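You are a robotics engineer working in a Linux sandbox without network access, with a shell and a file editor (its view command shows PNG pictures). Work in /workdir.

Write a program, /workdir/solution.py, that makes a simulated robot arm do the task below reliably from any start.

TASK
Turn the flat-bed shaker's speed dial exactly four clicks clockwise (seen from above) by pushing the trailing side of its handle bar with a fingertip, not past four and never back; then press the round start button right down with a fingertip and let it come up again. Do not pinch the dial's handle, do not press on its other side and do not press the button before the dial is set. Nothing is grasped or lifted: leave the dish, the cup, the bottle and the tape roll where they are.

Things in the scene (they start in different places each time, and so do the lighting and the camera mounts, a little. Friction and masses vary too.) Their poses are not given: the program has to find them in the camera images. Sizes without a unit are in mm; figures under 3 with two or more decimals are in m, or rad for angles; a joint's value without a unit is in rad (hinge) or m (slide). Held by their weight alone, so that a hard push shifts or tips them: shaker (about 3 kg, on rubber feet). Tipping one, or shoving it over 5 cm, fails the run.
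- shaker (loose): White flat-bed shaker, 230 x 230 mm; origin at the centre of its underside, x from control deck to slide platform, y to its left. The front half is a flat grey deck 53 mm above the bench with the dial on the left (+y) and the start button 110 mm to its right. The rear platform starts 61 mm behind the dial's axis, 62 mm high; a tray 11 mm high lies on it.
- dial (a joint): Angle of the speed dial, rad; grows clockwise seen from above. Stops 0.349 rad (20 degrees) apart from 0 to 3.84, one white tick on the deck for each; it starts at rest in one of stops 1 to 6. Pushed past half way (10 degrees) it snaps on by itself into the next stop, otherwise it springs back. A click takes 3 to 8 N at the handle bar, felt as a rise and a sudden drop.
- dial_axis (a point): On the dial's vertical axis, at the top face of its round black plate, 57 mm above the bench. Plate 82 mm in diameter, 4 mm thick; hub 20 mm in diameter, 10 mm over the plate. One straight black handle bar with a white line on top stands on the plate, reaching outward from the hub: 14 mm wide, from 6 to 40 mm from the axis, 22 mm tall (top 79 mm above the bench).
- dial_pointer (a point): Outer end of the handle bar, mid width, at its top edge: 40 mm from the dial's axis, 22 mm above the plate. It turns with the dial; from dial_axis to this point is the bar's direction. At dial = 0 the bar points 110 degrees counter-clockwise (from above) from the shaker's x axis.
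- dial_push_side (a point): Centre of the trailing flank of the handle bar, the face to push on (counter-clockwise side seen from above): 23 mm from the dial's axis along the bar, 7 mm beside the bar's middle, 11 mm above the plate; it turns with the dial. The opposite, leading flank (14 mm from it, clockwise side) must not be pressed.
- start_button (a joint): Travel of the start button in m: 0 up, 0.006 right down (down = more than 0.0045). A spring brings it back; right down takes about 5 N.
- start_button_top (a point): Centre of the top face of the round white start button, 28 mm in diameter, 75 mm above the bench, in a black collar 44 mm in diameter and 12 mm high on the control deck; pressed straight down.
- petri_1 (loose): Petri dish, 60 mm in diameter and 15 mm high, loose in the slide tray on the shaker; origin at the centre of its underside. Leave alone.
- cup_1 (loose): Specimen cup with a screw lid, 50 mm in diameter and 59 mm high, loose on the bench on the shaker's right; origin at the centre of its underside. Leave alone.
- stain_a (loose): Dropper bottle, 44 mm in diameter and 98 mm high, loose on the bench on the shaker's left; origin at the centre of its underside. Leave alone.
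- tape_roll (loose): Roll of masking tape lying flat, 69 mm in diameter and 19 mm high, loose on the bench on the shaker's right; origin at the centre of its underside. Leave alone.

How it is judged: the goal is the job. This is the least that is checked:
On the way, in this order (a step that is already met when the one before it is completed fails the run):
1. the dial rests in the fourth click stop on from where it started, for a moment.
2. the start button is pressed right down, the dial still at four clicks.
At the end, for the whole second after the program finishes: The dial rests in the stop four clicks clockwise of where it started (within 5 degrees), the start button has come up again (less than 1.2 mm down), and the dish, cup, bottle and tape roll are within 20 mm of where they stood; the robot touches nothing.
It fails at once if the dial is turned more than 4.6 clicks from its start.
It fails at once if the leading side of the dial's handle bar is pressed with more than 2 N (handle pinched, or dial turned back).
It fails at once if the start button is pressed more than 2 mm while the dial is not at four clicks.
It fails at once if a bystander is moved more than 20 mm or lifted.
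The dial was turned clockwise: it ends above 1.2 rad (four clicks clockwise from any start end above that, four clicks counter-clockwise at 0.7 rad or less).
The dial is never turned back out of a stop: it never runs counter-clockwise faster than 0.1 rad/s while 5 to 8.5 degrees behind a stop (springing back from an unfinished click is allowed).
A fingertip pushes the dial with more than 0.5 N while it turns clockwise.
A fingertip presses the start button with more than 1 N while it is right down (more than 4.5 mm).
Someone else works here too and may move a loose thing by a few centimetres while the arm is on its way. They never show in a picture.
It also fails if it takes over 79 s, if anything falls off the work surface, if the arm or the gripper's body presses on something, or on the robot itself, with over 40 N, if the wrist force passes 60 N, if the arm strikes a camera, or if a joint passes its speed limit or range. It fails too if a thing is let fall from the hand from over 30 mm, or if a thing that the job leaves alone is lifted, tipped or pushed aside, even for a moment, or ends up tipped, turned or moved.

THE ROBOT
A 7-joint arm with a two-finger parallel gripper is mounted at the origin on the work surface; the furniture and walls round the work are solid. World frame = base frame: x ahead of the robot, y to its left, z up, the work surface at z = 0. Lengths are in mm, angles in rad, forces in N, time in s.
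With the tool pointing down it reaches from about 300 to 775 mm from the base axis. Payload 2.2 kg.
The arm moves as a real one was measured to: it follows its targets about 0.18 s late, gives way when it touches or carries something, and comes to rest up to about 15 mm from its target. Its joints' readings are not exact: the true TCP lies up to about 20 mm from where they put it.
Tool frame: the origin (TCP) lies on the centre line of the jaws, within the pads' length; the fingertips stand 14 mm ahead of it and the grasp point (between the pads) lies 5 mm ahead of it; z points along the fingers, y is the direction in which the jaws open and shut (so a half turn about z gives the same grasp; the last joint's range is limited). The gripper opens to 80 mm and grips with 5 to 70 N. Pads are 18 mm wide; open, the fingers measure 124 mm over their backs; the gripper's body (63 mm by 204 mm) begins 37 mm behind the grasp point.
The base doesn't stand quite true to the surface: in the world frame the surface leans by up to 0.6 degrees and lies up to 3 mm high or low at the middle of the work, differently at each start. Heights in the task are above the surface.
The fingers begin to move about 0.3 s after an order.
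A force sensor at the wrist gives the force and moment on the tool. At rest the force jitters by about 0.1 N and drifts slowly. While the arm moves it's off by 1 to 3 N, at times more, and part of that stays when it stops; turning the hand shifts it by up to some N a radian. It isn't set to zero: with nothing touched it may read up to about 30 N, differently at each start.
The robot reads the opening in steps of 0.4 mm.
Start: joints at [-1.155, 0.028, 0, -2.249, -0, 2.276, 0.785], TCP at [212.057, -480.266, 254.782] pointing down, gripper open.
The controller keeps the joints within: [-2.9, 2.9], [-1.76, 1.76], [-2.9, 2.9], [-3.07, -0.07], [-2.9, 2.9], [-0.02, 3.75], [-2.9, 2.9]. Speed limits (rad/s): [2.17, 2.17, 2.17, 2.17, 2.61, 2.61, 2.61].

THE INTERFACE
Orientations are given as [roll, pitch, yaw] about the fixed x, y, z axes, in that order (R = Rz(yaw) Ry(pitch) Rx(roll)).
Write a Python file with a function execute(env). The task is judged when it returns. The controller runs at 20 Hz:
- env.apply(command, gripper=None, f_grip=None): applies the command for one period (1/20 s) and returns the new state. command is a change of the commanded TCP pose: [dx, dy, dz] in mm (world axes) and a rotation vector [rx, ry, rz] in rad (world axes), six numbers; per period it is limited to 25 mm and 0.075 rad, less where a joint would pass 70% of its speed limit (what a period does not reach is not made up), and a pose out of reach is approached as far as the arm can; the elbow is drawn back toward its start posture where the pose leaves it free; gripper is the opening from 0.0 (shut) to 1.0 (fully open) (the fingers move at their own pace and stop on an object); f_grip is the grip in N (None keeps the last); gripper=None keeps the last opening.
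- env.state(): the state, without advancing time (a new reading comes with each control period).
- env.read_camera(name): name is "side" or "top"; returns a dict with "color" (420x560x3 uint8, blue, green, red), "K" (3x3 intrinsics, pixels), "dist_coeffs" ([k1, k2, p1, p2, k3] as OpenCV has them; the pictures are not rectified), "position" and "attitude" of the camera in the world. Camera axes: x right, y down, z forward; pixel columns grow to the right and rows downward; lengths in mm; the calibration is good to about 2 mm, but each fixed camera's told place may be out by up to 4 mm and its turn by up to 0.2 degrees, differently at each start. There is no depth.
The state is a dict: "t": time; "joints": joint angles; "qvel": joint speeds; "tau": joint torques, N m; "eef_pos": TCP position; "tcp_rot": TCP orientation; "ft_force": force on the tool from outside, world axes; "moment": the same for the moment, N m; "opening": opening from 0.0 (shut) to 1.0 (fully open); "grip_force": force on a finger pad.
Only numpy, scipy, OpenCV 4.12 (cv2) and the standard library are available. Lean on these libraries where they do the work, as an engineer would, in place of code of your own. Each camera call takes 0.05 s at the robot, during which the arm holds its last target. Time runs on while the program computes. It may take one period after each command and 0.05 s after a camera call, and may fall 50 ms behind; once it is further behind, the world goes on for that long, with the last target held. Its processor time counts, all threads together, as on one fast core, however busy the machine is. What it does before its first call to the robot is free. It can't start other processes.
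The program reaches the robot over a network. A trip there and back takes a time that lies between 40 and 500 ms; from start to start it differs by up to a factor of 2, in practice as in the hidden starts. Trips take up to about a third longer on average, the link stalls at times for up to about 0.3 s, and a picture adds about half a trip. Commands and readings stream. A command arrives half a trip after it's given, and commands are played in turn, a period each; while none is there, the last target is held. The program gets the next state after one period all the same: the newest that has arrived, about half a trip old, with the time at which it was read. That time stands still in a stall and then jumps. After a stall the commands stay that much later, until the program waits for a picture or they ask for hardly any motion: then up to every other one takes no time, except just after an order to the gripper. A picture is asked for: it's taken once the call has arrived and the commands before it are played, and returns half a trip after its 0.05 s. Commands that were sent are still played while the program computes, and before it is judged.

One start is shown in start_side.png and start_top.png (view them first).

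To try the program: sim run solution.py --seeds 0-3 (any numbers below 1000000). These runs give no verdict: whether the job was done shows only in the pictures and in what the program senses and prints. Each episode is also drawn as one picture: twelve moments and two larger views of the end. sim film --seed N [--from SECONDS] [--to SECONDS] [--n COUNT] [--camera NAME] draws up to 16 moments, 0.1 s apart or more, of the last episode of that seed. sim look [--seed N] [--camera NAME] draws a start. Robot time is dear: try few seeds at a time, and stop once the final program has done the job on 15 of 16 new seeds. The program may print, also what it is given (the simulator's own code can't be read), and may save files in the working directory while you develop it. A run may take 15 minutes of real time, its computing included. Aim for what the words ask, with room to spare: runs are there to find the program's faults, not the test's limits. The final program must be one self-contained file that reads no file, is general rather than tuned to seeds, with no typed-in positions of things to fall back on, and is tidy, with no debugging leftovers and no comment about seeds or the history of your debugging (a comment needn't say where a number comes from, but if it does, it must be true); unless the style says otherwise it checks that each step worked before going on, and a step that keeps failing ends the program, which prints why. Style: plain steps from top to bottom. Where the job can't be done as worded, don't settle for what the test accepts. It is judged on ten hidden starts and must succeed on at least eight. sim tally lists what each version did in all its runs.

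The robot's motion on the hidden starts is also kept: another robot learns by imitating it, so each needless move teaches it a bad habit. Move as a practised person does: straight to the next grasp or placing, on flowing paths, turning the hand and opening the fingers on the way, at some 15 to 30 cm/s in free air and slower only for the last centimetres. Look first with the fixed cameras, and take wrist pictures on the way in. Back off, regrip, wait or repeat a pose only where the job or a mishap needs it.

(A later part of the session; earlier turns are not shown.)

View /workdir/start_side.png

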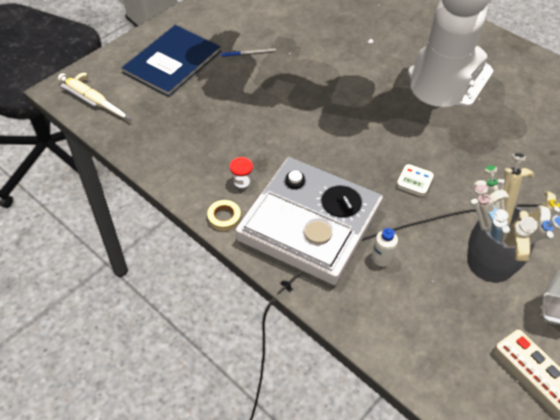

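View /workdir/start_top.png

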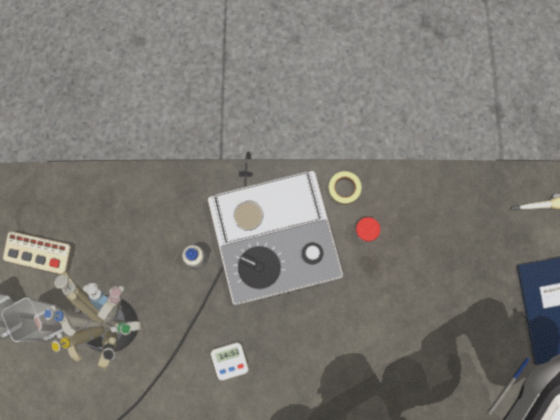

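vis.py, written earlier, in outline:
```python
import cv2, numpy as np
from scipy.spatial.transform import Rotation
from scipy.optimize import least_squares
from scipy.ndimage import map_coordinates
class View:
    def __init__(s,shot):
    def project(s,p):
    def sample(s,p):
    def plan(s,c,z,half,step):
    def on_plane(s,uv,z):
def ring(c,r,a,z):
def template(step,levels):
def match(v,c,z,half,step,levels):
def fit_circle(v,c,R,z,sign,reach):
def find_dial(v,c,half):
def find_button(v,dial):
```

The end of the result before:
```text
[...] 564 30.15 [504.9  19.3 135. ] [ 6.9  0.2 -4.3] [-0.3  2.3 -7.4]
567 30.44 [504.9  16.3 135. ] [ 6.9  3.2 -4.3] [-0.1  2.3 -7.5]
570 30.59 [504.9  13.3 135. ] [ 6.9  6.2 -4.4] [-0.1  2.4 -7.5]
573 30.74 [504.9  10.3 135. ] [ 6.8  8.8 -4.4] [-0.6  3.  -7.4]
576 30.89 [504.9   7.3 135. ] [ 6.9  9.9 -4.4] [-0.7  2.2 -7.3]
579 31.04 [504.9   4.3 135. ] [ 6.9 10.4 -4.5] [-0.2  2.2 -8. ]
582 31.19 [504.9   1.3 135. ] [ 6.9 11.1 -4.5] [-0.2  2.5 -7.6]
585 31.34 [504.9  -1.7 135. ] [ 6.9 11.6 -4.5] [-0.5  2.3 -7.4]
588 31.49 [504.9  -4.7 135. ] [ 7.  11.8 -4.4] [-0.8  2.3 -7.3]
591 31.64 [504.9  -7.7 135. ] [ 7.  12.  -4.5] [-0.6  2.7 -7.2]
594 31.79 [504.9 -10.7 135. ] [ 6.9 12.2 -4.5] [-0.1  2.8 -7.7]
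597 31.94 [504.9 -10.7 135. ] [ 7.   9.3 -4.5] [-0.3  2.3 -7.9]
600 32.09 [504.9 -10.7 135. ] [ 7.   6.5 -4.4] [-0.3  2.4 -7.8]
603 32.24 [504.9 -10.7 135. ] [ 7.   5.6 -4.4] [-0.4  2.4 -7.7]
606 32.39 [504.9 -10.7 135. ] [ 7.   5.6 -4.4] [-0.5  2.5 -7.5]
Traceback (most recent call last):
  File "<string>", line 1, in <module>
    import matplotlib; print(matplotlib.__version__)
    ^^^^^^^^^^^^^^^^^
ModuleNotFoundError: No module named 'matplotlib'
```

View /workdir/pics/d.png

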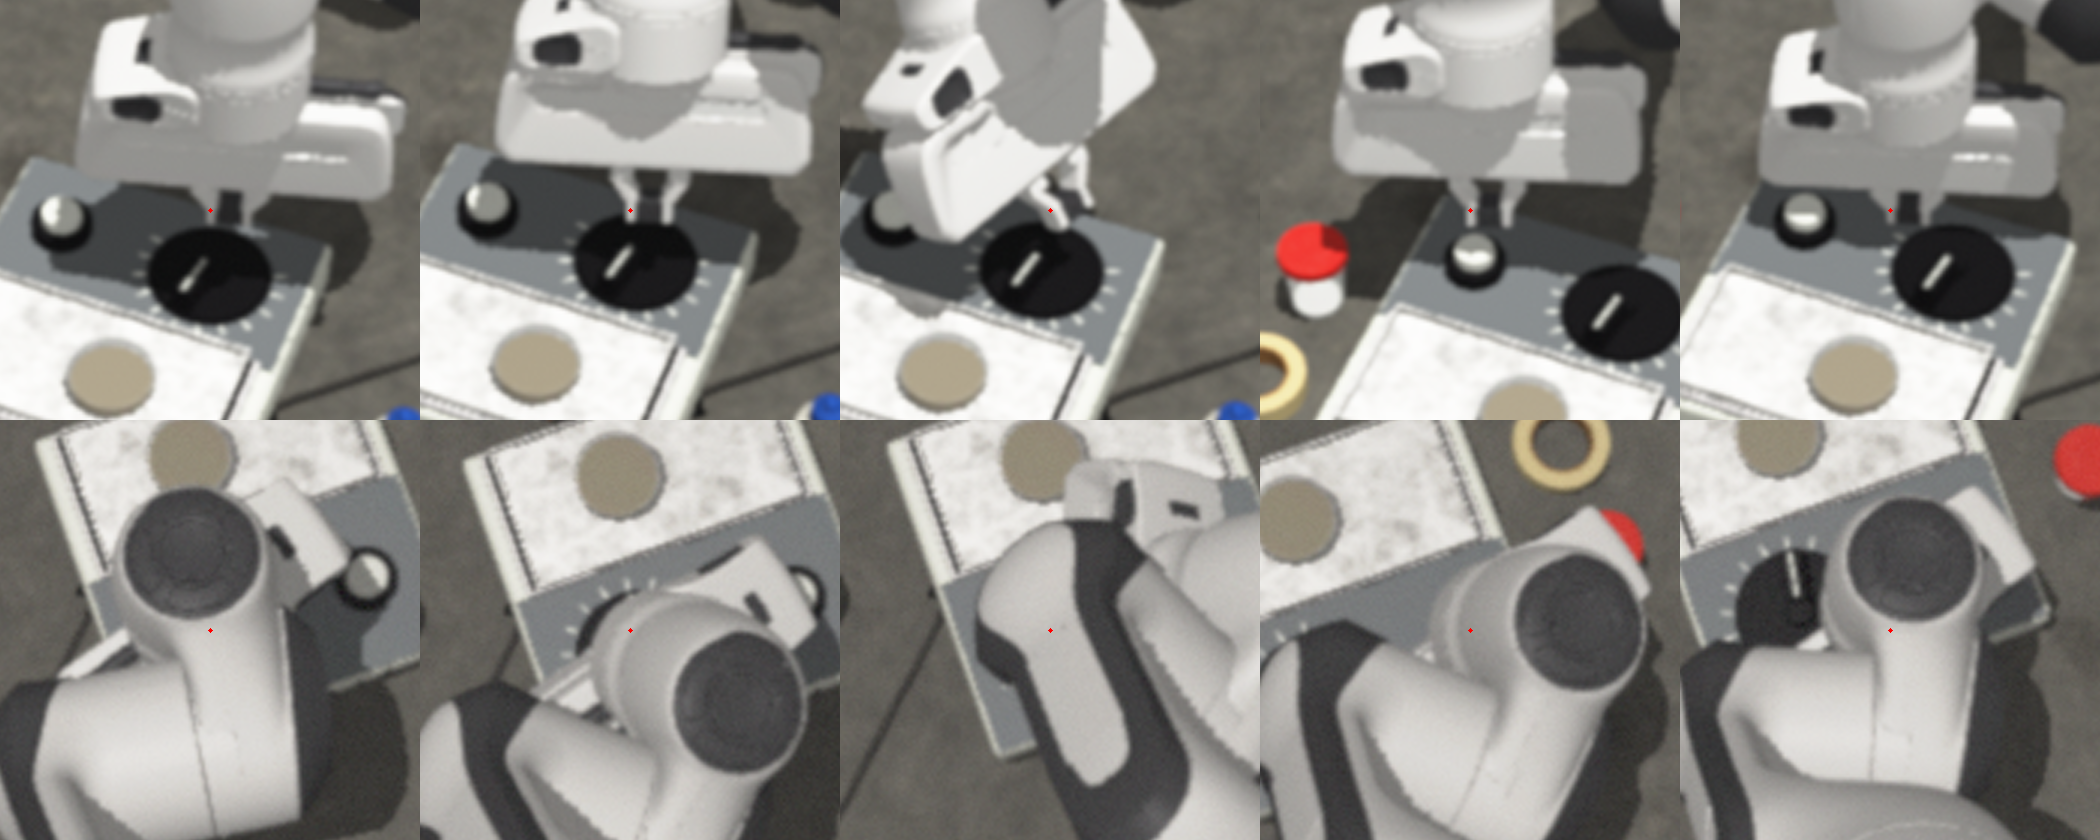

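```bash
cd /workdir; cat > v2.py <<'E'
from vis import *
import pickle,glob
shots,log,c,b=pickle.load(open(sorted(glob.glob('data/e_*'))[-1],'rb'))
def fk(q):
    a=[0,0,0,82.5,-82.5,0,88];d=[333,0,316,0,384,0,0];al=np.pi/2*np.array([0,-1,1,1,-1,1,1]);T=np.eye(4)
    for i in range(7):
        A=np.eye(4);A[:3,:3]=Rotation.from_euler('XZ',[al[i],q[i]]).as_matrix();A[:3,3]=[a[i],-np.sin(al[i])*d[i],np.cos(al[i])*d[i]];T=T@A
    return T
row=[];row2=[]
for d in shots:
    st=d['state'];T=fk(st['joints']); print(st['opening'],st['grip_force'],T[:3,:3].T@(st['eef_pos']-T[:3,3]),st['joints'].round(2))
    v=View(d['side']); R=Rotation.from_euler('xyz',st['tcp_rot']).as_matrix()
    y,z=np.meshgrid(np.arange(50,-50,-.25),np.arange(-70,60,.25))
    P=st['eef_pos']+9*R[:,0]+(y[...,None]-12)*R[:,1]+z[...,None]*R[:,2]
    uv=v.project(P).astype(np.float32); row.append(cv2.remap(v.color,uv[...,0],uv[...,1],cv2.INTER_CUBIC))
    uv=v.project(st['eef_pos']-290*R[:,2]); S=5;H=40
    M=np.array([[S,0,-S*(uv[0]-H)],[0,S,-S*(uv[1]-H)]]); row2.append(cv2.warpAffine(v.color,M,(2*H*S,2*H*S),flags=cv2.INTER_CUBIC))
cv2.imwrite('pics/d.png',np.vstack([np.hstack(row),np.hstack(row2)]))
E
python3 v2.py
```

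View /workdir/pics/d.png

```text
0.004608695652173913 0.0 [ 5.53300873e-14 -6.32165288e-13  2.05600000e+02] [-0.15  0.24  0.25 -2.35 -0.13  2.58  0.36]
0.004608695652173913 0.0 [-2.18432773e-14 -6.28172702e-13  2.05600000e+02] [-0.32  0.24  0.44 -2.48  0.48  2.96 -0.22]
0.004608695652173913 0.0 [ 5.86729136e-13 -2.49590620e-13  2.05600000e+02] [-0.53  0.31  0.51 -2.31  0.71  2.45 -1.36]
0.004608695652173913 0.0 [ 5.91498663e-14 -5.73449588e-13  2.05600000e+02] [-0.17  0.3   0.08 -2.3   0.31  2.72 -0.24]
0.004608695652173913 5.546250900370069 [-1.50614441e-13 -6.13401076e-13  2.05600000e+02] [-0.03  0.35  0.01 -2.37  0.02  2.72  0.09]
```

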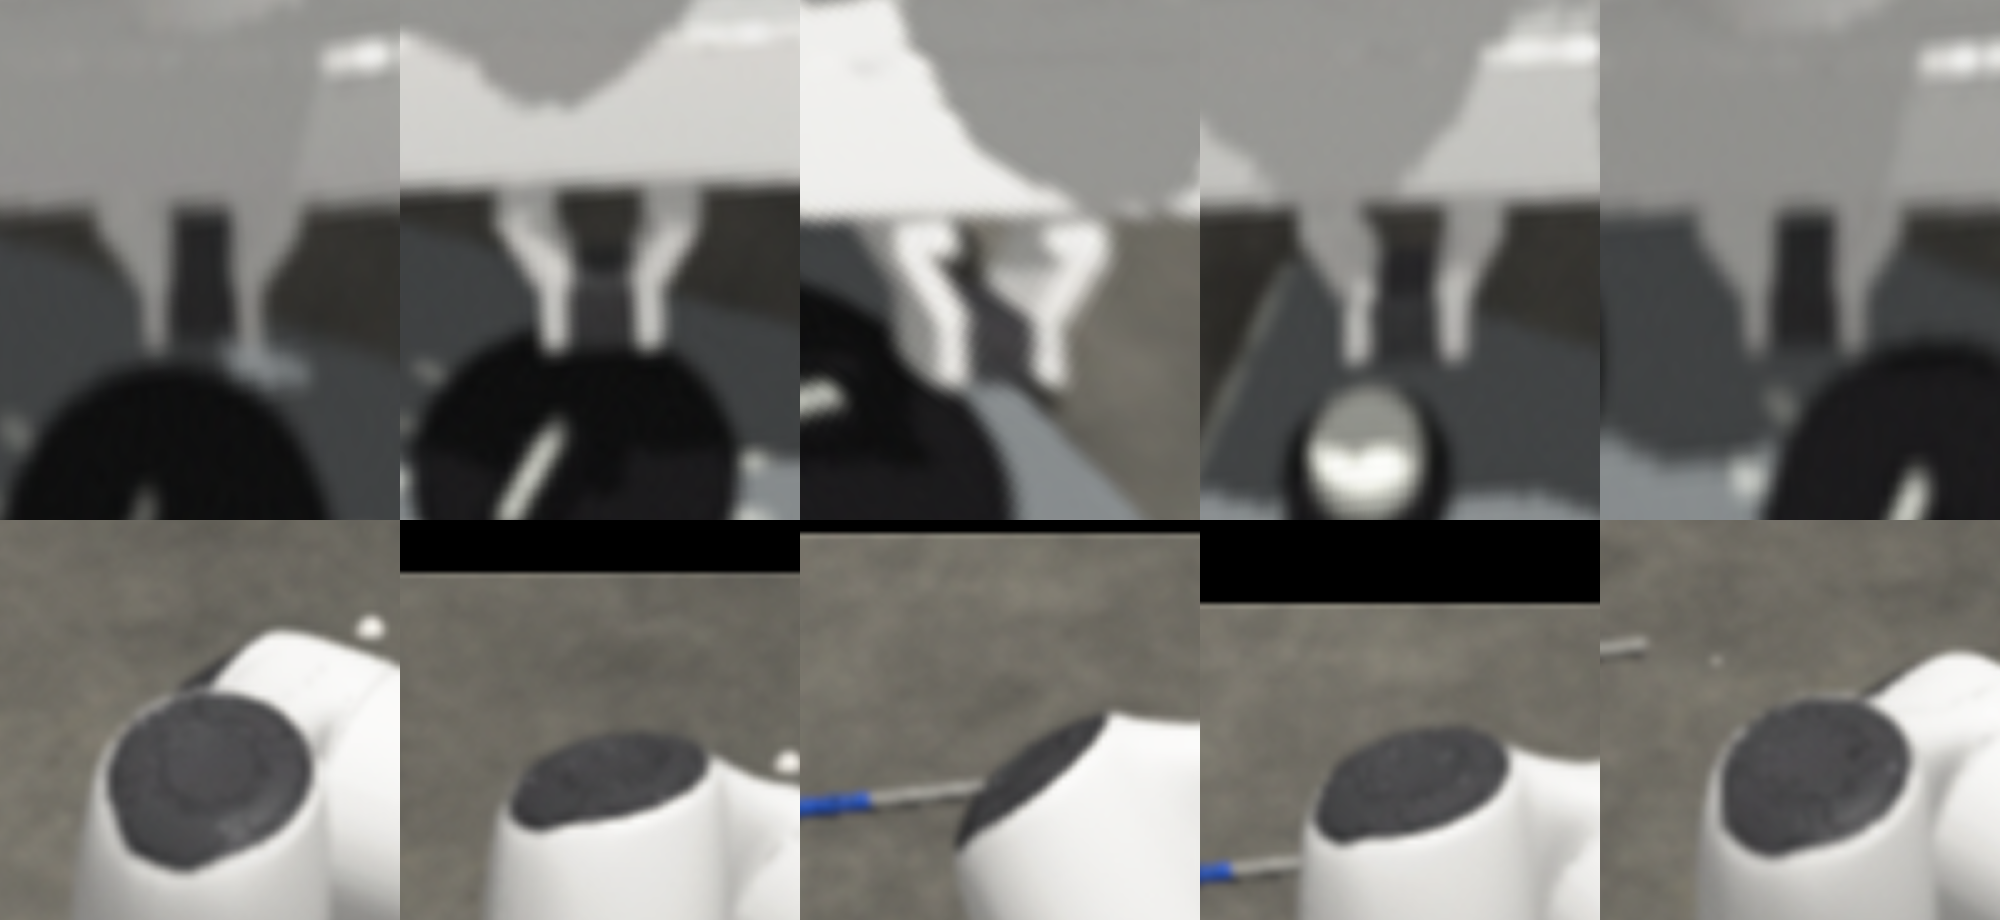

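```bash
cd /workdir; cat > v3.py <<'E'
from vis import *
import pickle,glob
for f in sorted(glob.glob('data/g_*')):
    d=pickle.load(open(f,'rb')); v=View(d['side']); (c,r,q),s=find_dial(v,(550,0),250)
    print(c.round(),[v.project(np.r_[c,z+300]).round() for z in(115,135)],np.degrees(np.arctan2(*(v.pos[:2]-c)[::-1])).round())
shots,log,c,b=pickle.load(open(sorted(glob.glob('data/e_*'))[-1],'rb'))
rows=[]
for n in('top','side'):
  row=[]
  for d in shots:
    st=d['state']; v=View(d[n]); R=(Rotation.from_euler('xyz',st['tcp_rot'])*Rotation.from_euler('z',np.pi/4-st['joints'][6])).as_matrix()
    y,x=np.meshgrid(np.arange(-60,60,.3),np.arange(60,-60,-.3))
    P=st['eef_pos']+x[...,None]*R[:,0]+y[...,None]*R[:,1]-285*R[:,2]+[0,0,-10]
    uv=v.project(P).astype(np.float32); row.append(cv2.remap(v.color,uv[...,0],uv[...,1],cv2.INTER_CUBIC))
  rows.append(np.hstack(row))
cv2.imwrite('pics/d.png',np.vstack(rows))
E
python3 v3.py
```

View /workdir/pics/d.png

```text
[514.  56.] [array([330.,  62.]), array([331.,  52.])] 37.0
[546. 155.] [array([367.,  98.]), array([369.,  88.])] 32.0
[547.  11.] [array([291.,  48.]), array([292.,  39.])] 39.0
[525.  87.] [array([338.,  62.]), array([339.,  52.])] 36.0
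[544. 126.] [array([339.,  77.]), array([340.,  67.])] 32.0
[560.  60.] [array([327.,  81.]), array([329.,  71.])] 39.0
[528.  17.] [array([296.,  44.]), array([296.,  34.])] 39.0
[509. -72.] [array([278.,  14.]), array([278.,   4.])] 42.0
[535. 150.] [array([373.,  95.]), array([375.,  85.])] 31.0
[537. -12.] [array([293.,  33.]), array([294.,  23.])] 39.0
[553.  62.] [array([313.,  70.]), array([314.,  60.])] 38.0
[524.  60.] [array([321.,  57.]), array([322.,  47.])] 37.0
```

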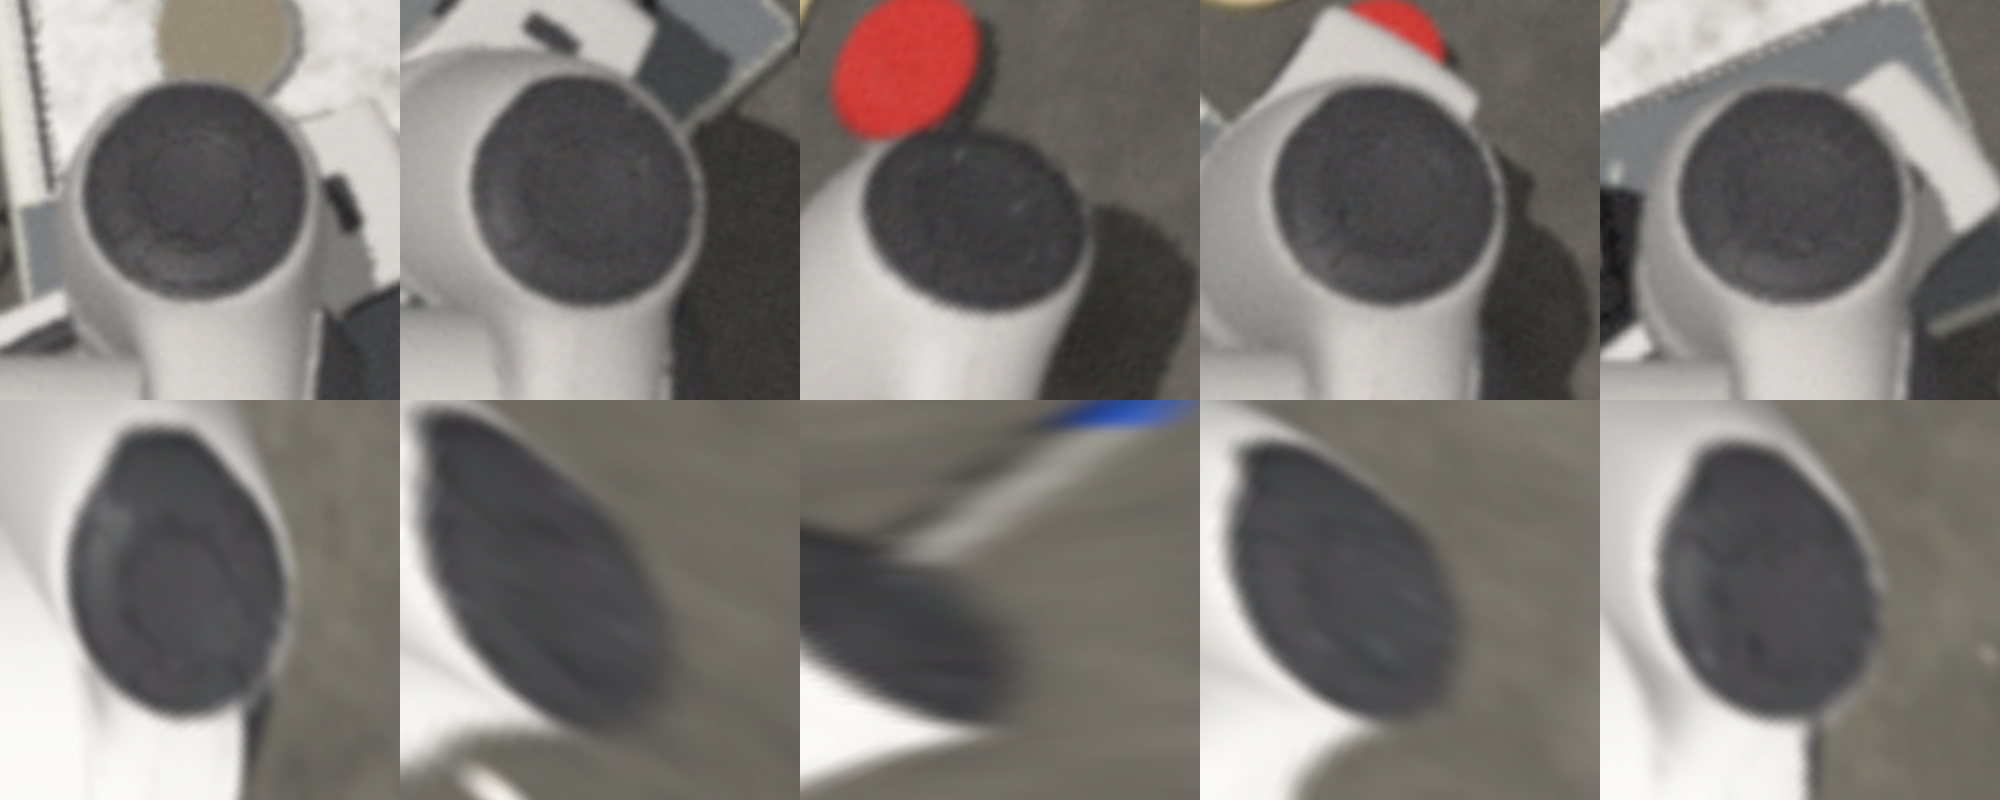

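```bash
cd /workdir; cat > capfit.py <<'E'
from vis import *
import vis,pickle,glob
vis.PLATE_Z=53.5; vis.PLATE_R=43
shots,log,c,b=pickle.load(open(sorted(glob.glob('data/e_*'))[0],'rb'))
g=pickle.load(open(sorted(glob.glob('data/g_*'))[0],'rb'))
cs={n:find_dial(View(g[n]),(550,0),250)[0][0] for n in('top','side')}; print(cs)
for f in sorted(glob.glob('data/g_*')):
    d=pickle.load(open(f,'rb')); t=View(d['top']); s=View(d['side']); ct=find_dial(t,(550,0),250)[0][0]; c_=find_dial(s,(550,0),250)[0][0]; b=find_button(t,ct)[0][0]; yaw=np.arctan2(*(ct-b)[::-1])-np.pi/2
    print([round((110-np.degrees(bar_angle(v,cc)[0]-yaw))/20,2) for v,cc in((t,ct),(s,c_))])
phi=np.linspace(-np.pi,np.pi,48,endpoint=False)
def model(x,dr=0):
    r=x[0]+x[1]*np.cos(2*phi)+x[2]*np.cos(3*phi)+dr
    h=sum(x[3+k]*np.cos((k+1)*phi) for k in range(5))
    return np.stack([r*np.cos(phi),r*np.sin(phi),-283+h],-1)
obs=[]
for i,d in enumerate(shots):
    st=d['state']; R=(Rotation.from_euler('xyz',st['tcp_rot'])*Rotation.from_euler('z',np.pi/4-st['joints'][6])).as_matrix()
    for n in('top','side'):
        if i==2 or (n=='side' and i==1): continue
        v=View(d[n]); 
        if n=='top': v.pos[:2]+=cs['side']-cs['top']
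        obs.append((i,v,st['eef_pos'],R))
x=np.r_[33.5,0,0,8,4,2,0,0,np.tile([-3,8,-10.],5)]
def proj(x,o): return o[1].project(model(x)@o[3].T+o[2]+x[8+3*o[0]:11+3*o[0]])
for it in range(8):
    T=[]
    for o in obs:
        uv=proj(x,o); t=np.roll(uv,-1,0)-np.roll(uv,1,0); n=np.c_[t[:,1],-t[:,0]]; n/=np.linalg.norm(n,axis=1)[:,None]; n*=np.sign(((uv-uv.mean(0))*n).sum(1))[:,None]
        s=np.arange(-1,1.01,.02)*(7 if it<3 else 3); q=uv[:,None]+s[None,:,None]*n[:,None]
        I=map_coordinates(o[1].grey,[q[...,1],q[...,0]],order=3); G=np.gradient(I,s,axis=1); k=G.argmax(1)
        T.append((uv+s[k,None]*n,n,np.clip(G.max(1)/30,0,1)))
    f=least_squares(lambda x:np.concatenate([((proj(x,o)-t[0])*t[1]).sum(1)*t[2] for o,t in zip(obs,T)]+[x[8:]*1e-4]),x,loss='soft_l1',f_scale=.3); x=f.x
print(x[:8].round(2),x[8:].reshape(-1,3).round(1),f.fun.std())
print(model(x)[24::3].round(1))
row=[]
for o in obs:
    uv=proj(x,o); m=uv.mean(0); S=5;H=28
    M=np.array([[S,0,-S*(m[0]-H)],[0,S,-S*(m[1]-H)]]); im=cv2.warpAffine(o[1].color,M,(2*H*S,2*H*S),flags=cv2.INTER_CUBIC)
    for p in uv: cv2.circle(im,tuple(np.round((p-m+H)*S).astype(int)),1,(0,0,255),-1)
    row.append(im)
cv2.imwrite('pics/d.png',np.hstack(row)); print(shots[4]['state']['eef_pos'])
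E
python3 capfit.py
```

View /workdir/pics/d.png

```text
{'top': array([518.09011624,  51.56338037]), 'side': array([511.83808644,  54.1415065 ])}
[np.float64(6.0), np.float64(6.01)]
[np.float64(2.03), np.float64(2.02)]
[np.float64(5.02), np.float64(5.02)]
[np.float64(3.96), np.float64(3.97)]
[np.float64(1.01), np.float64(0.93)]
[np.float64(4.0), np.float64(4.0)]
[np.float64(5.99), np.float64(6.03)]
[np.float64(2.99), np.float64(2.98)]
[np.float64(2.01), np.float64(1.96)]
[np.float64(5.0), np.float64(4.99)]
[np.float64(4.01), np.float64(4.0)]
[np.float64(0.98), np.float64(0.94)]
[33.85  0.6   0.43  7.88  1.97  0.9   0.5   0.6 ] [[ -2.4   4.5 -15.2]
 [ -2.2   6.3 -10.9]
 [ -0.   -0.   -0. ]
 [ -1.5   5.2 -16.7]
 [ -3.2   4.9 -16.4]] 0.37377506101857605
[[  34.9    0.  -271.1]
 [  31.8   13.2 -274.2]
 [  23.7   23.7 -279. ]
 [  12.6   30.5 -281.7]
 [   0.    33.2 -284.5]
 [ -12.9   31.2 -287.1]
 [ -24.2   24.2 -288. ]
 [ -31.5   13.1 -289. ]]
[504.69057217  -9.41035337  77.54111492]
```

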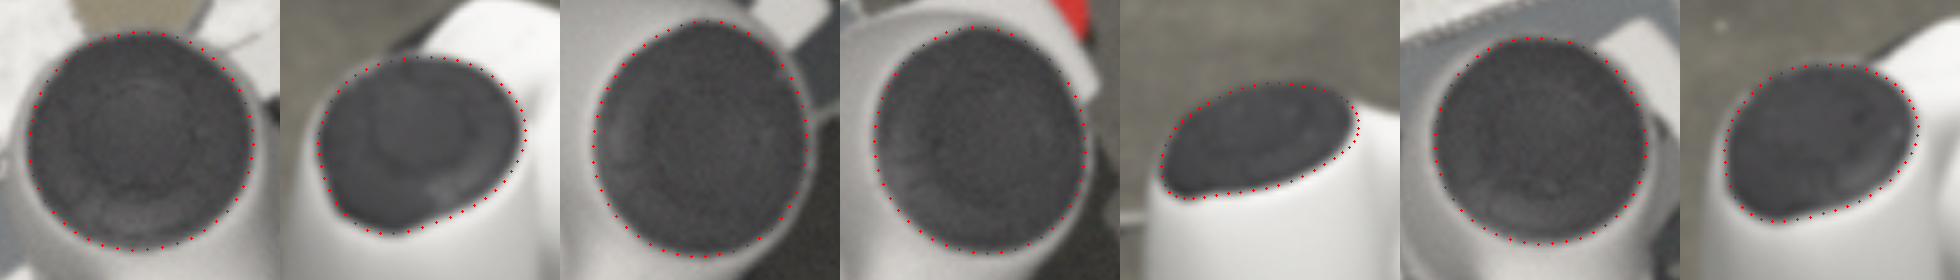

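```bash
cd /workdir; cat > solution.py <<'E'
"""Turn the shaker's speed dial four clicks clockwise, then press its start button.

The shut fingers are the pushing tool. The joint readings misplace them by more than a
click's length, so the hand pauses once over the dial, where the cameras measure where it
really is. Lengths are in mm, angles in rad (counter-clockwise), forces in N.
"""
from collections import namedtuple

import cv2
import numpy as np
from scipy.ndimage import map_coordinates
from scipy.optimize import least_squares
from scipy.spatial.transform import Rotation

# The shaker. Its dial shows as a dark disc lying on the deck.
DISC_Z, DISC_R = 53.5, 43.0
PLATE_Z = 57.0
BAR_TOP, BAR_HALF_WIDTH = 79.0, 7.0
BUTTON_TOP, BUTTON_R, COLLAR_R, BUTTON_TRAVEL, BUTTON_DISTANCE = 75.0, 14.0, 22.0, 6.0, 110.0
CLICK, CLICKS = 0.349, 4

# The robot.
PERIOD = 0.05
TIP_AHEAD = 14.0                    # fingertips ahead of the TCP
TIP_HALF_X, TIP_HALF_Y = 9.0, 15.0  # half size of the shut fingertips
LAST_JOINT_LIMIT = 2.75

# The motion. Heights are those of the fingertips.
LOOK_Z = 120.0
CLEAR_Z = BAR_TOP + 16.0
PUSH_Z = PLATE_Z + 9.0
PUSH_RADIUS = 35.0                  # where along the bar the fingertip's corner pushes
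CORNER_LEAD = 0.1                   # turn of the hand that puts its outer corner ahead
RUN_UP = 0.33                       # angle behind the bar at which the finger comes down
PRESS_FORCE = 9.0
ATTEMPTS = 3

Shaker = namedtuple("Shaker", "dial bar button")  # dial axis (x, y), bar direction, button (x, y)


class StepFailed(Exception):
    """A step did not work; the message says why."""


def wrap(angle):
    return (angle + np.pi) % (2 * np.pi) - np.pi


def direction(vector):
    return np.arctan2(vector[1], vector[0])


def turned(vector, angle):
    return Rotation.from_euler("z", angle).apply([*vector, 0.0])[:2]


def polar(centre, radius, angle, z):
    """World points at the given radii and angles round a centre, at height z."""
    return np.stack(np.broadcast_arrays(centre[0] + radius * np.cos(angle),
                                        centre[1] + radius * np.sin(angle), z), axis=-1)


# ---------------------------------------------------------------- seeing the shaker

class View:
    """One grey picture with its calibration; `shift` corrects the camera's told place."""

    def __init__(self, env, name, shift=(0.0, 0.0)):
        shot = env.read_camera(name)
        self.grey = cv2.cvtColor(shot["color"], cv2.COLOR_BGR2GRAY).astype(np.float32)
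        self.K = np.asarray(shot["K"], float)
        self.distortion = np.asarray(shot["dist_coeffs"], float)
        self.position = np.asarray(shot["position"], float) + [*shift, 0.0]
        self.axes = Rotation.from_euler("xyz", shot["attitude"]).as_matrix()

    def project(self, points):
        local = (points - self.position) @ self.axes
        pixels, _ = cv2.projectPoints(local.reshape(-1, 3), np.zeros(3), np.zeros(3),
                                      self.K, self.distortion)
        return pixels.reshape(*local.shape[:-1], 2)

    def at_pixels(self, pixels):
        return map_coordinates(self.grey, [pixels[..., 1], pixels[..., 0]], order=1, mode="nearest")

    def at_points(self, points):
        return self.at_pixels(self.project(points))

    def aim(self, z):
        """Where the optical axis meets the height z."""
        axis = self.axes[:, 2]
        return (self.position + axis * (z - self.position[2]) / axis[2])[:2]


def disc_scores(view, centre, reach, z, radius, surround, step):
    """Places near `centre` at height z, and how much each looks like a bright disc in a dark ring."""
    rim = int(surround / step)
    distance = step * np.hypot(*np.mgrid[-rim:rim + 1, -rim:rim + 1])
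    half = rim + int(reach / step)
    places = centre + step * np.mgrid[-half:half + 1, -half:half + 1].transpose(1, 2, 0)
    plan = view.at_points(np.dstack([places, np.full(places.shape[:2], z)]))
    scores = cv2.matchTemplate(plan, np.float32(distance <= radius), cv2.TM_CCOEFF_NORMED,
                               mask=np.float32(distance <= surround))
    return places[rim:-rim, rim:-rim].reshape(-1, 2), np.nan_to_num(scores, posinf=0, neginf=0).ravel()


def fit_rim(view, centre, z, radius, outward_rise):
    """Refine a disc's centre from its rim; also gives the share of the rim that was seen."""
    angles = np.linspace(0, 2 * np.pi, 72, endpoint=False)
    radii = radius + np.arange(-5, 5.1, 0.5)
    for _ in range(2):
        rise = outward_rise * np.gradient(view.at_points(polar(centre, radii, angles[:, None], z)), axis=1)
        weight = np.clip(rise - 0.6 * rise.max(axis=1, keepdims=True), 1e-9, None)
        rim = polar(centre, weight @ radii / weight.sum(axis=1), angles, z)[:, :2]
        fit = least_squares(lambda c: np.linalg.norm(rim - c, axis=1) - radius, centre,
                            loss="cauchy", f_scale=0.5)
        centre = fit.x
    return centre, np.mean(np.abs(fit.fun) < 1.2)


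def find_dial(view, near, reach):
    """The dial's axis and the direction of the white line on its bar."""
    places, scores = disc_scores(view, near, reach, DISC_Z, DISC_R, DISC_R + 10, step=3.0)
    dial, seen = fit_rim(view, places[scores.argmin()], DISC_Z, DISC_R, outward_rise=1)
    if seen < 0.5:
        raise StepFailed("the dial's plate is not in view")

    angles = np.radians(np.arange(360.0))
    line = polar(dial, np.arange(12.0, 36.0), angles[:, None], BAR_TOP)
    aside = polar((0, 0), 5.0, angles[:, None] + np.pi / 2, 0.0)
    beside = np.maximum(view.at_points(line + aside), view.at_points(line - aside))
    contrast = (view.at_points(line) - beside).mean(axis=1)
    if contrast.max() < 20:
        raise StepFailed("the line on the dial's bar is not in view")
    weight = np.clip(contrast - 0.5 * contrast.max(), 0, None)
    return dial, np.angle(weight @ np.exp(1j * angles))


def find_button(view, dial):
    places, scores = disc_scores(view, dial, BUTTON_DISTANCE + 8, BUTTON_TOP, BUTTON_R, COLLAR_R - 2, step=2.0)
    scores[np.abs(np.linalg.norm(places - dial, axis=1) - BUTTON_DISTANCE) > 6] = 0
    if scores.max() < 0.6:
        raise StepFailed("the start button is not in view")
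    return fit_rim(view, places[scores.argmax()], BUTTON_TOP, BUTTON_R, outward_rise=-1)[0]


def survey(env):
    """The shaker as the side camera places it, the shift that makes the top camera agree,
    and the direction from the dial to the side camera."""
    top, side = View(env, "top"), View(env, "side")
    dial_from_top, bar_from_top = find_dial(top, top.aim(DISC_Z), reach=330)
    dial, bar = find_dial(side, dial_from_top, reach=60)
    if abs(wrap(bar - bar_from_top)) > CLICK / 3:
        raise StepFailed("the cameras disagree about the dial's setting")
    top_shift = dial - dial_from_top
    button = find_button(top, dial_from_top) + top_shift
    return Shaker(dial, bar, button), top_shift, direction(side.position[:2] - dial)


# ---------------------------------------------------------------- seeing the hand

def cap_edges():
    """Rim of the dark cap on top of the wrist, in the tool frame with the last joint at 45 degrees:
    points, steps to their brighter side, and whether that side is surely brighter."""
    angles = np.linspace(-np.pi, np.pi, 48, endpoint=False)
    harmonics = np.cos(np.outer(angles, np.arange(6)))
    radius = harmonics @ [33.85, 0.0, 0.6, 0.43, 0.0, 0.0]
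    height = harmonics @ [-277.0, 7.88, 1.97, 0.9, 0.5, 0.6]
    return polar((0, 0), radius, angles, height), polar((0, 0), 1.8, angles, 0.0), np.full(48, True)


def finger_edges():
    """Edges of the shut fingers seen from the tool's +x side, in the same form as `cap_edges`."""
    edges = []
    for s in (-1, 1):
        edges += [([9, 8 * s, z], [0, 2 * s, 0], True) for z in range(-14, 11, 2)]        # pad | finger
        edges += [([17.5, y * s, -32], [0, 0, -3], True) for y in np.arange(0.5, 5)]      # pad | body
        edges += [([9, 14.5 * s, z], [0, -2 * s, 0], False) for z in range(0, 13, 3)]     # finger's back
        edges += [([9, y * s, TIP_AHEAD], [0, 0, -3], False) for y in (10.5, 11.5, 12.5)]  # finger's end
        edges += [([17.5, y * s, -32], [0, 0, -3], False) for y in range(32, 80, 5)]      # body's edge
    return tuple(np.array(column) for column in zip(*edges))


def match_edges(view, edges, origin, rotation, reach, what):
    """The pixel at which a part's middle is seen, searched within `reach` pixels of where its pose puts it.
    Returns that middle, placed by the pose, and the pixel."""
    points, steps, sure = edges
    bright = view.project(origin + rotation.apply(points + steps))
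    dark = view.project(origin + rotation.apply(points - steps))
    best = np.zeros(2)
    for count, step in ((reach, 1.0), (10, 0.1)):
        shifts = best + step * np.mgrid[-count:count + 1, -count:count + 1].reshape(2, -1).T
        contrast = view.at_pixels(bright + shifts[:, None]) - view.at_pixels(dark + shifts[:, None])
        contrast = np.where(sure, contrast, np.abs(contrast))
        scores = (contrast / (np.abs(contrast) + 50)).mean(axis=1)
        best = shifts[scores.argmax()]
    if scores.max() < 0.2:
        raise StepFailed(f"{what} not in view")
    middle = origin + rotation.apply(points.mean(axis=0))
    return middle, view.project(middle) + best


def reading_error(top, side, state):
    """True place of the fingertips minus what the joints say. The wrist's cap, seen by
    both cameras, gives the height; the fingers in the side picture then give x and y."""
    tcp = np.asarray(state["eef_pos"])
    tool = Rotation.from_euler("xyz", state["tcp_rot"])
    wrist = tool * Rotation.from_euler("z", np.pi / 4 - state["joints"][6])

    cap, cap_in_top = match_edges(top, cap_edges(), tcp, wrist, 22, "the wrist's cap is")
    cap, cap_in_side = match_edges(side, cap_edges(), tcp, wrist, 22, "the wrist's cap is")
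    fit = least_squares(lambda e: np.r_[top.project(cap + e) - cap_in_top, side.project(cap + e) - cap_in_side],
                        np.zeros(3))
    if np.linalg.norm(fit.fun) > 4:
        raise StepFailed("the cameras disagree about where the wrist is")
    error = fit.x

    fingers, pixel = match_edges(side, finger_edges(), tcp + error, tool, 10, "the fingers are")
    slide = least_squares(lambda d: side.project(fingers + [*d, 0.0]) - pixel, np.zeros(2)).x
    return error + [*slide, 0.0]


# ---------------------------------------------------------------- moving

class Arm:
    """Steers the fingertips, pointing down. Joint friction leaves them some mm off the
    command, so a trim is added that integrates the offset left over."""

    def __init__(self, env):
        self.env = env
        self.state = env.state()
        self.error = np.zeros(3)  # true place minus reading
        self.trim = np.zeros(3)
        self.sent = self.goal = np.asarray(self.state["eef_pos"]) - [0, 0, TIP_AHEAD]
        self.yaw = self.state["tcp_rot"][2]
        self.forces = [self.state["ft_force"]]

    @property
    def tip(self):
        ahead = Rotation.from_euler("xyz", self.state["tcp_rot"]).apply([0, 0, TIP_AHEAD])
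        return self.state["eef_pos"] + ahead + self.error

    def force(self, periods=2):
        return np.mean(self.forces[-periods:], axis=0)

    def set_error(self, error):
        self.goal = self.goal + error - self.error
        self.error = error

    def correct(self, offset):
        self.trim = np.clip(self.trim + 1.8 * PERIOD * np.asarray(offset), -12, 12)

    def step(self, goal, yaw, **gripper):
        command = goal - self.error + self.trim
        self.state = self.env.apply([*(command - self.sent), 0.0, 0.0, yaw - self.yaw], **gripper)
        self.sent, self.goal, self.yaw = command, np.array(goal), yaw
        self.forces.append(self.state["ft_force"])

    def curve(self, points, yaw, speed, end_speed=0.0):
        """Poses along the Bezier curve from the present goal through control points, from rest."""
        points = np.array([self.goal, *points])
        fine = np.linspace(0, 1, 100)[:, None, None]
        path = np.broadcast_to(points, (100, *points.shape))
        while path.shape[1] > 1:
            path = (1 - fine) * path[:, :-1] + fine * path[:, 1:]
        path = path[:, 0]
        along = np.r_[0, np.cumsum(np.linalg.norm(np.diff(path, axis=0), axis=1))]
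        duration = max(along[-1] / speed, abs(yaw - self.yaw) / 0.9, 0.6)
        u = np.linspace(0, 1, int(duration / PERIOD) + 2)[1:]
        ease = u * u * (3 - 2 * u)
        distance = along[-1] * ease + end_speed * duration * u * u * (u - 1)
        goals = np.column_stack([np.interp(distance, along, axis) for axis in path.T])
        return list(zip(goals, self.yaw + (yaw - self.yaw) * ease))

    def move(self, points, yaw, speed, end_speed=0.0):
        for pose in self.curve(points, yaw, speed, end_speed):
            self.step(*pose)

    def settle(self):
        for period in range(40):
            self.step(self.goal, self.yaw)
            if period >= 4 and np.abs(self.state["qvel"]).max() < 0.015:
                break


# ---------------------------------------------------------------- the steps

def look_from_above(arm, shaker, top_shift, facing):
    """Pause over the dial with the fingers facing the side camera; measure the hand, and the
    shaker again in case it was moved meanwhile."""
    spot = shaker.dial
    for attempt in range(1, ATTEMPTS + 1):
        arm.move([[*spot, LOOK_Z]], facing, speed=220)
        arm.settle()
        top, side = View(arm.env, "top", top_shift), View(arm.env, "side")
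        try:
            arm.set_error(reading_error(top, side, arm.env.state()))
            dial, bar = find_dial(side, shaker.dial, reach=80)
        except StepFailed as failure:
            if attempt == ATTEMPTS:
                raise
            print(f"Looking again: {failure}.")
            spot = spot - turned([35, 0], facing)
            continue
        turn = wrap(bar - shaker.bar) if np.linalg.norm(dial - shaker.dial) > 3 else 0.0
        return Shaker(dial, shaker.bar + turn, dial + turned(shaker.button - shaker.dial, turn))


def push_pose(dial, bar, z=PUSH_Z):
    """Where the fingertips are when their outer corner touches the trailing flank of a bar pointing along `bar`."""
    corner = dial + turned([PUSH_RADIUS, BAR_HALF_WIDTH], bar)
    return np.array([*(corner - turned([TIP_HALF_X, -TIP_HALF_Y], bar - CORNER_LEAD)), z])


def lower_behind_bar(arm, dial, bar, last_bar):
    """Bring the fingertips down beside the trailing flank. Returns the hand's yaw relative to the bar."""
    twist = -CORNER_LEAD
    if arm.state["joints"][6] + arm.yaw - (last_bar + twist) > LAST_JOINT_LIMIT:
        twist += np.pi
    spot = push_pose(dial, bar + RUN_UP)
    arm.move([[*spot[:2], arm.goal[2]], [*spot[:2], CLEAR_Z]], bar + twist, speed=90, end_speed=35)
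    free = arm.force(6)
    for _ in range(80):
        arm.correct([*(spot - arm.tip)[:2], 0.0])
        if arm.tip[2] < PUSH_Z + 5:
            return twist
        if arm.force()[2] - free[2] > 4:
            break
        if arm.goal[2] == PUSH_Z:
            arm.correct([0, 0, PUSH_Z - arm.tip[2]])
        arm.step([*spot[:2], max(arm.goal[2] - 35 * PERIOD, PUSH_Z)], arm.yaw)
    raise StepFailed("the finger did not get down beside the bar")


def push_bar(arm, dial, bar, last_bar, twist):
    """Sweep round the dial's axis until the finger has taken the bar well past the last click's
    half-way point, but not up to the stop itself: the bar snaps on by itself."""
    lead = bar + RUN_UP
    end = last_bar + 0.25 * CLICK
    phase = direction(push_pose(dial, 0.0)[:2] - dial)
    free = arm.force(6)
    while True:
        reached = lead + wrap(direction(arm.tip[:2] - dial) - phase - lead)
        if reached <= end:
            return reached
        if np.linalg.norm(arm.force() - free) > 16 or lead < end - 2 * CLICK:
            raise StepFailed("the dial does not give way")
        arm.correct(push_pose(dial, reached) - arm.tip)
        lead -= PERIOD * np.clip(1.5 * (reached - end), 0.25, 0.6)
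        arm.step(push_pose(dial, lead), min(lead, bar) + twist)


def lift_to_button(arm, shaker, reached):
    """Ease off the bar, rise over it and stop above the button."""
    away = push_pose(shaker.dial, reached + RUN_UP)
    arm.move([away, [*away[:2], CLEAR_Z + 25], [*away[:2], CLEAR_Z + 25], [*shaker.button, CLEAR_Z + 25],
              [*shaker.button, CLEAR_Z + 5]], arm.yaw, speed=120)
    arm.settle()


def press_button(arm, button):
    """Press until the button is felt to bottom out, then lift clear."""
    free = arm.force(4)
    bottom = BUTTON_TOP - BUTTON_TRAVEL
    while arm.force()[2] - free[2] < PRESS_FORCE and arm.goal[2] > bottom - 25:
        if arm.tip[2] > BUTTON_TOP + 2:
            arm.correct([*(button - arm.tip[:2]), 0.0])
        speed = 45 if arm.goal[2] > BUTTON_TOP else 22
        arm.step([*button, arm.goal[2] - speed * PERIOD], arm.yaw)
    for _ in range(3):
        arm.step(arm.goal, arm.yaw)
    force, height = arm.force()[2] - free[2], arm.tip[2]
    arm.move([[*button, LOOK_Z]], arm.yaw, speed=100)
    arm.settle()
    print(f"Pressed with {force:.1f} N at a height of {height:.1f} mm.")


def execute(env):
    try:
        shaker, top_shift, facing = survey(env)
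        arm = Arm(env)
        arm.step(arm.goal, arm.yaw, gripper=0.0, f_grip=40)
        shaker = look_from_above(arm, shaker, top_shift, facing)
        print(shaker, arm.error)
        last_bar = shaker.bar - CLICKS * CLICK
        twist = lower_behind_bar(arm, shaker.dial, shaker.bar, last_bar)
        reached = push_bar(arm, shaker.dial, shaker.bar, last_bar, twist)
        lift_to_button(arm, shaker, reached)
        dial, bar = find_dial(View(env, "side"), shaker.dial, reach=80)
        print(dial - shaker.dial, wrap(shaker.bar - bar) / CLICK)
        press_button(arm, shaker.button)
    except StepFailed as failure:
        print(f"Stopped: {failure}.")
E
cat > devtail.py <<'E'

import pickle as _pk, time as _tm
_execute=execute
class _Env:
    def __init__(s,e): s.e=e; s.log=[]; s.shots=[]; s.arm=None
    def state(s): 
        st=s.e.state()
        for x in s.shots[-2:]: x.setdefault('state',st)
        return st
    def apply(s,c,**k):
        import sys
        st=s.e.apply(c,**k); f=sys._getframe(1); a=f.f_locals['self']; f=f.f_back
        s.log.append(dict(st=st,c=np.array(c),fn=f.f_code.co_name,goal=np.array(sys._getframe(1).f_locals['goal']),trim=a.trim.copy(),err=a.error.copy(),loc={k:v for k,v in f.f_locals.items() if isinstance(v,(float,np.ndarray))})); return st
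    def read_camera(s,n):
        d=s.e.read_camera(n); s.shots.append(dict(d,name=n,i=len(s.log))); return d
def execute(env):
    e=_Env(env)
    try: _execute(e)
    finally:
        n='data/r_%d.pkl'%int(_tm.time()*1000%1e10); _pk.dump((e.shots,e.log),open(n,'wb')); print(n)
E
cat > t1.py <<'E'
import solution as S,pickle,glob,numpy as np,time
class E:
    def __init__(s,d): s.d=d
    def read_camera(s,n): return s.d[n]
for f in sorted(glob.glob('data/g_*')):
    t=time.time(); r=S.survey(E(pickle.load(open(f,'rb')))); print(r,round(time.time()-t,2))
sh,ts,fa=S.survey(E(pickle.load(open(sorted(glob.glob('data/g_*'))[0],'rb'))))
shots,log,c,b=pickle.load(open(sorted(glob.glob('data/e_*'))[0],'rb'))
for i in(0,3,4):
    e=E(shots[i]); t=time.time(); print(S.reading_error(S.View(e,'top',ts),S.View(e,'side'),shots[i]['state']),S.find_dial(S.View(e,'side'),sh.dial,80),time.time()-t)
E
python3 t1.py
```

```text
(Shaker(dial=array([511.85143322,  54.1555306 ]), bar=np.float64(0.16044833969188935), button=array([548.5535299 , -49.62371091])), array([-6.22020908,  2.59591337]), np.float64(0.6380387632726527)) 0.16
(Shaker(dial=array([543.73756379, 153.45207025]), bar=np.float64(1.243359698490179), button=array([546.77268452,  43.31007852])), array([ 2.05613598, -5.50208108]), np.float64(0.553830135024628)) 0.13
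(Shaker(dial=array([544.0119582,   8.4474167]), bar=np.float64(0.15481473795253795), button=array([ 540.96500761, -101.28782429])), array([5.95199326, 5.31384105]), np.float64(0.6863374885469209)) 0.13
(Shaker(dial=array([523.40537502,  85.03322147]), bar=np.float64(0.548890569154773), button=array([524.81153182, -24.72376052])), array([1.44903567, 3.84571909]), np.float64(0.6231316573731461)) 0.13
(Shaker(dial=array([542.15974102, 124.86542491]), bar=np.float64(1.4430823986568209), button=array([525.18422095,  15.93845047])), array([ 0.37361371, -1.01779137]), np.float64(0.559714353360461)) 0.12
(Shaker(dial=array([558.02789858,  58.37811213]), bar=np.float64(0.22515257377128622), button=array([525.72567918, -46.69355109])), array([ 3.47402641, -3.81179417]), np.float64(0.6725395121306472)) 0.12
(Shaker(dial=array([525.84167821,  15.38545138]), bar=np.float64(-0.2720002934132794), button=array([516.20588674, -94.48475396])), array([-0.9587028 ,  4.89134568]), np.float64(0.6730069207611464)) 0.12
(Shaker(dial=array([506.54594351, -74.02305816]), bar=np.float64(0.7972567282288351), button=array([ 497.87704848, -183.44398124])), array([-2.99434257, -6.05604948]), np.float64(0.7343709386361821)) 0.12
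(Shaker(dial=array([532.85658482, 148.7266215 ]), bar=np.float64(1.0425370592265404), button=array([511.61776615,  40.16339824])), array([-3.51659759, -1.52004125]), np.float64(0.533229718488106)) 0.12
(Shaker(dial=array([535.02405415, -13.98858451]), bar=np.float64(0.3679808515624167), button=array([ 555.89214018, -121.77869802])), array([-1.83799067,  1.81002404]), np.float64(0.6882759972060323)) 0.12
(Shaker(dial=array([550.47502763,  59.99795491]), bar=np.float64(0.3668904480639374), button=array([533.10016108, -48.78041382])), array([-2.58941914,  1.61519994]), np.float64(0.6636062954679136)) 0.12
(Shaker(dial=array([521.71113956,  58.67138666]), bar=np.float64(1.2575758970688682), button=array([485.95450281, -44.61313015])), array([12.30195006, -0.21077025]), np.float64(0.6476966424597519)) 0.12
[-11.3222541    6.84571713  -9.38007991] (array([511.78334607,  54.04894566]), np.float64(0.16625942375848282)) 0.09012007713317871
[-10.31912512   8.71803036 -10.7591024 ] (array([511.79135952,  54.09480017]), np.float64(0.16204477624807231)) 0.07985663414001465
[-12.31230071   7.02198828 -10.41733094] (array([511.7635447 ,  53.95338058]), np.float64(0.16796047521835933)) 0.07571554183959961
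```

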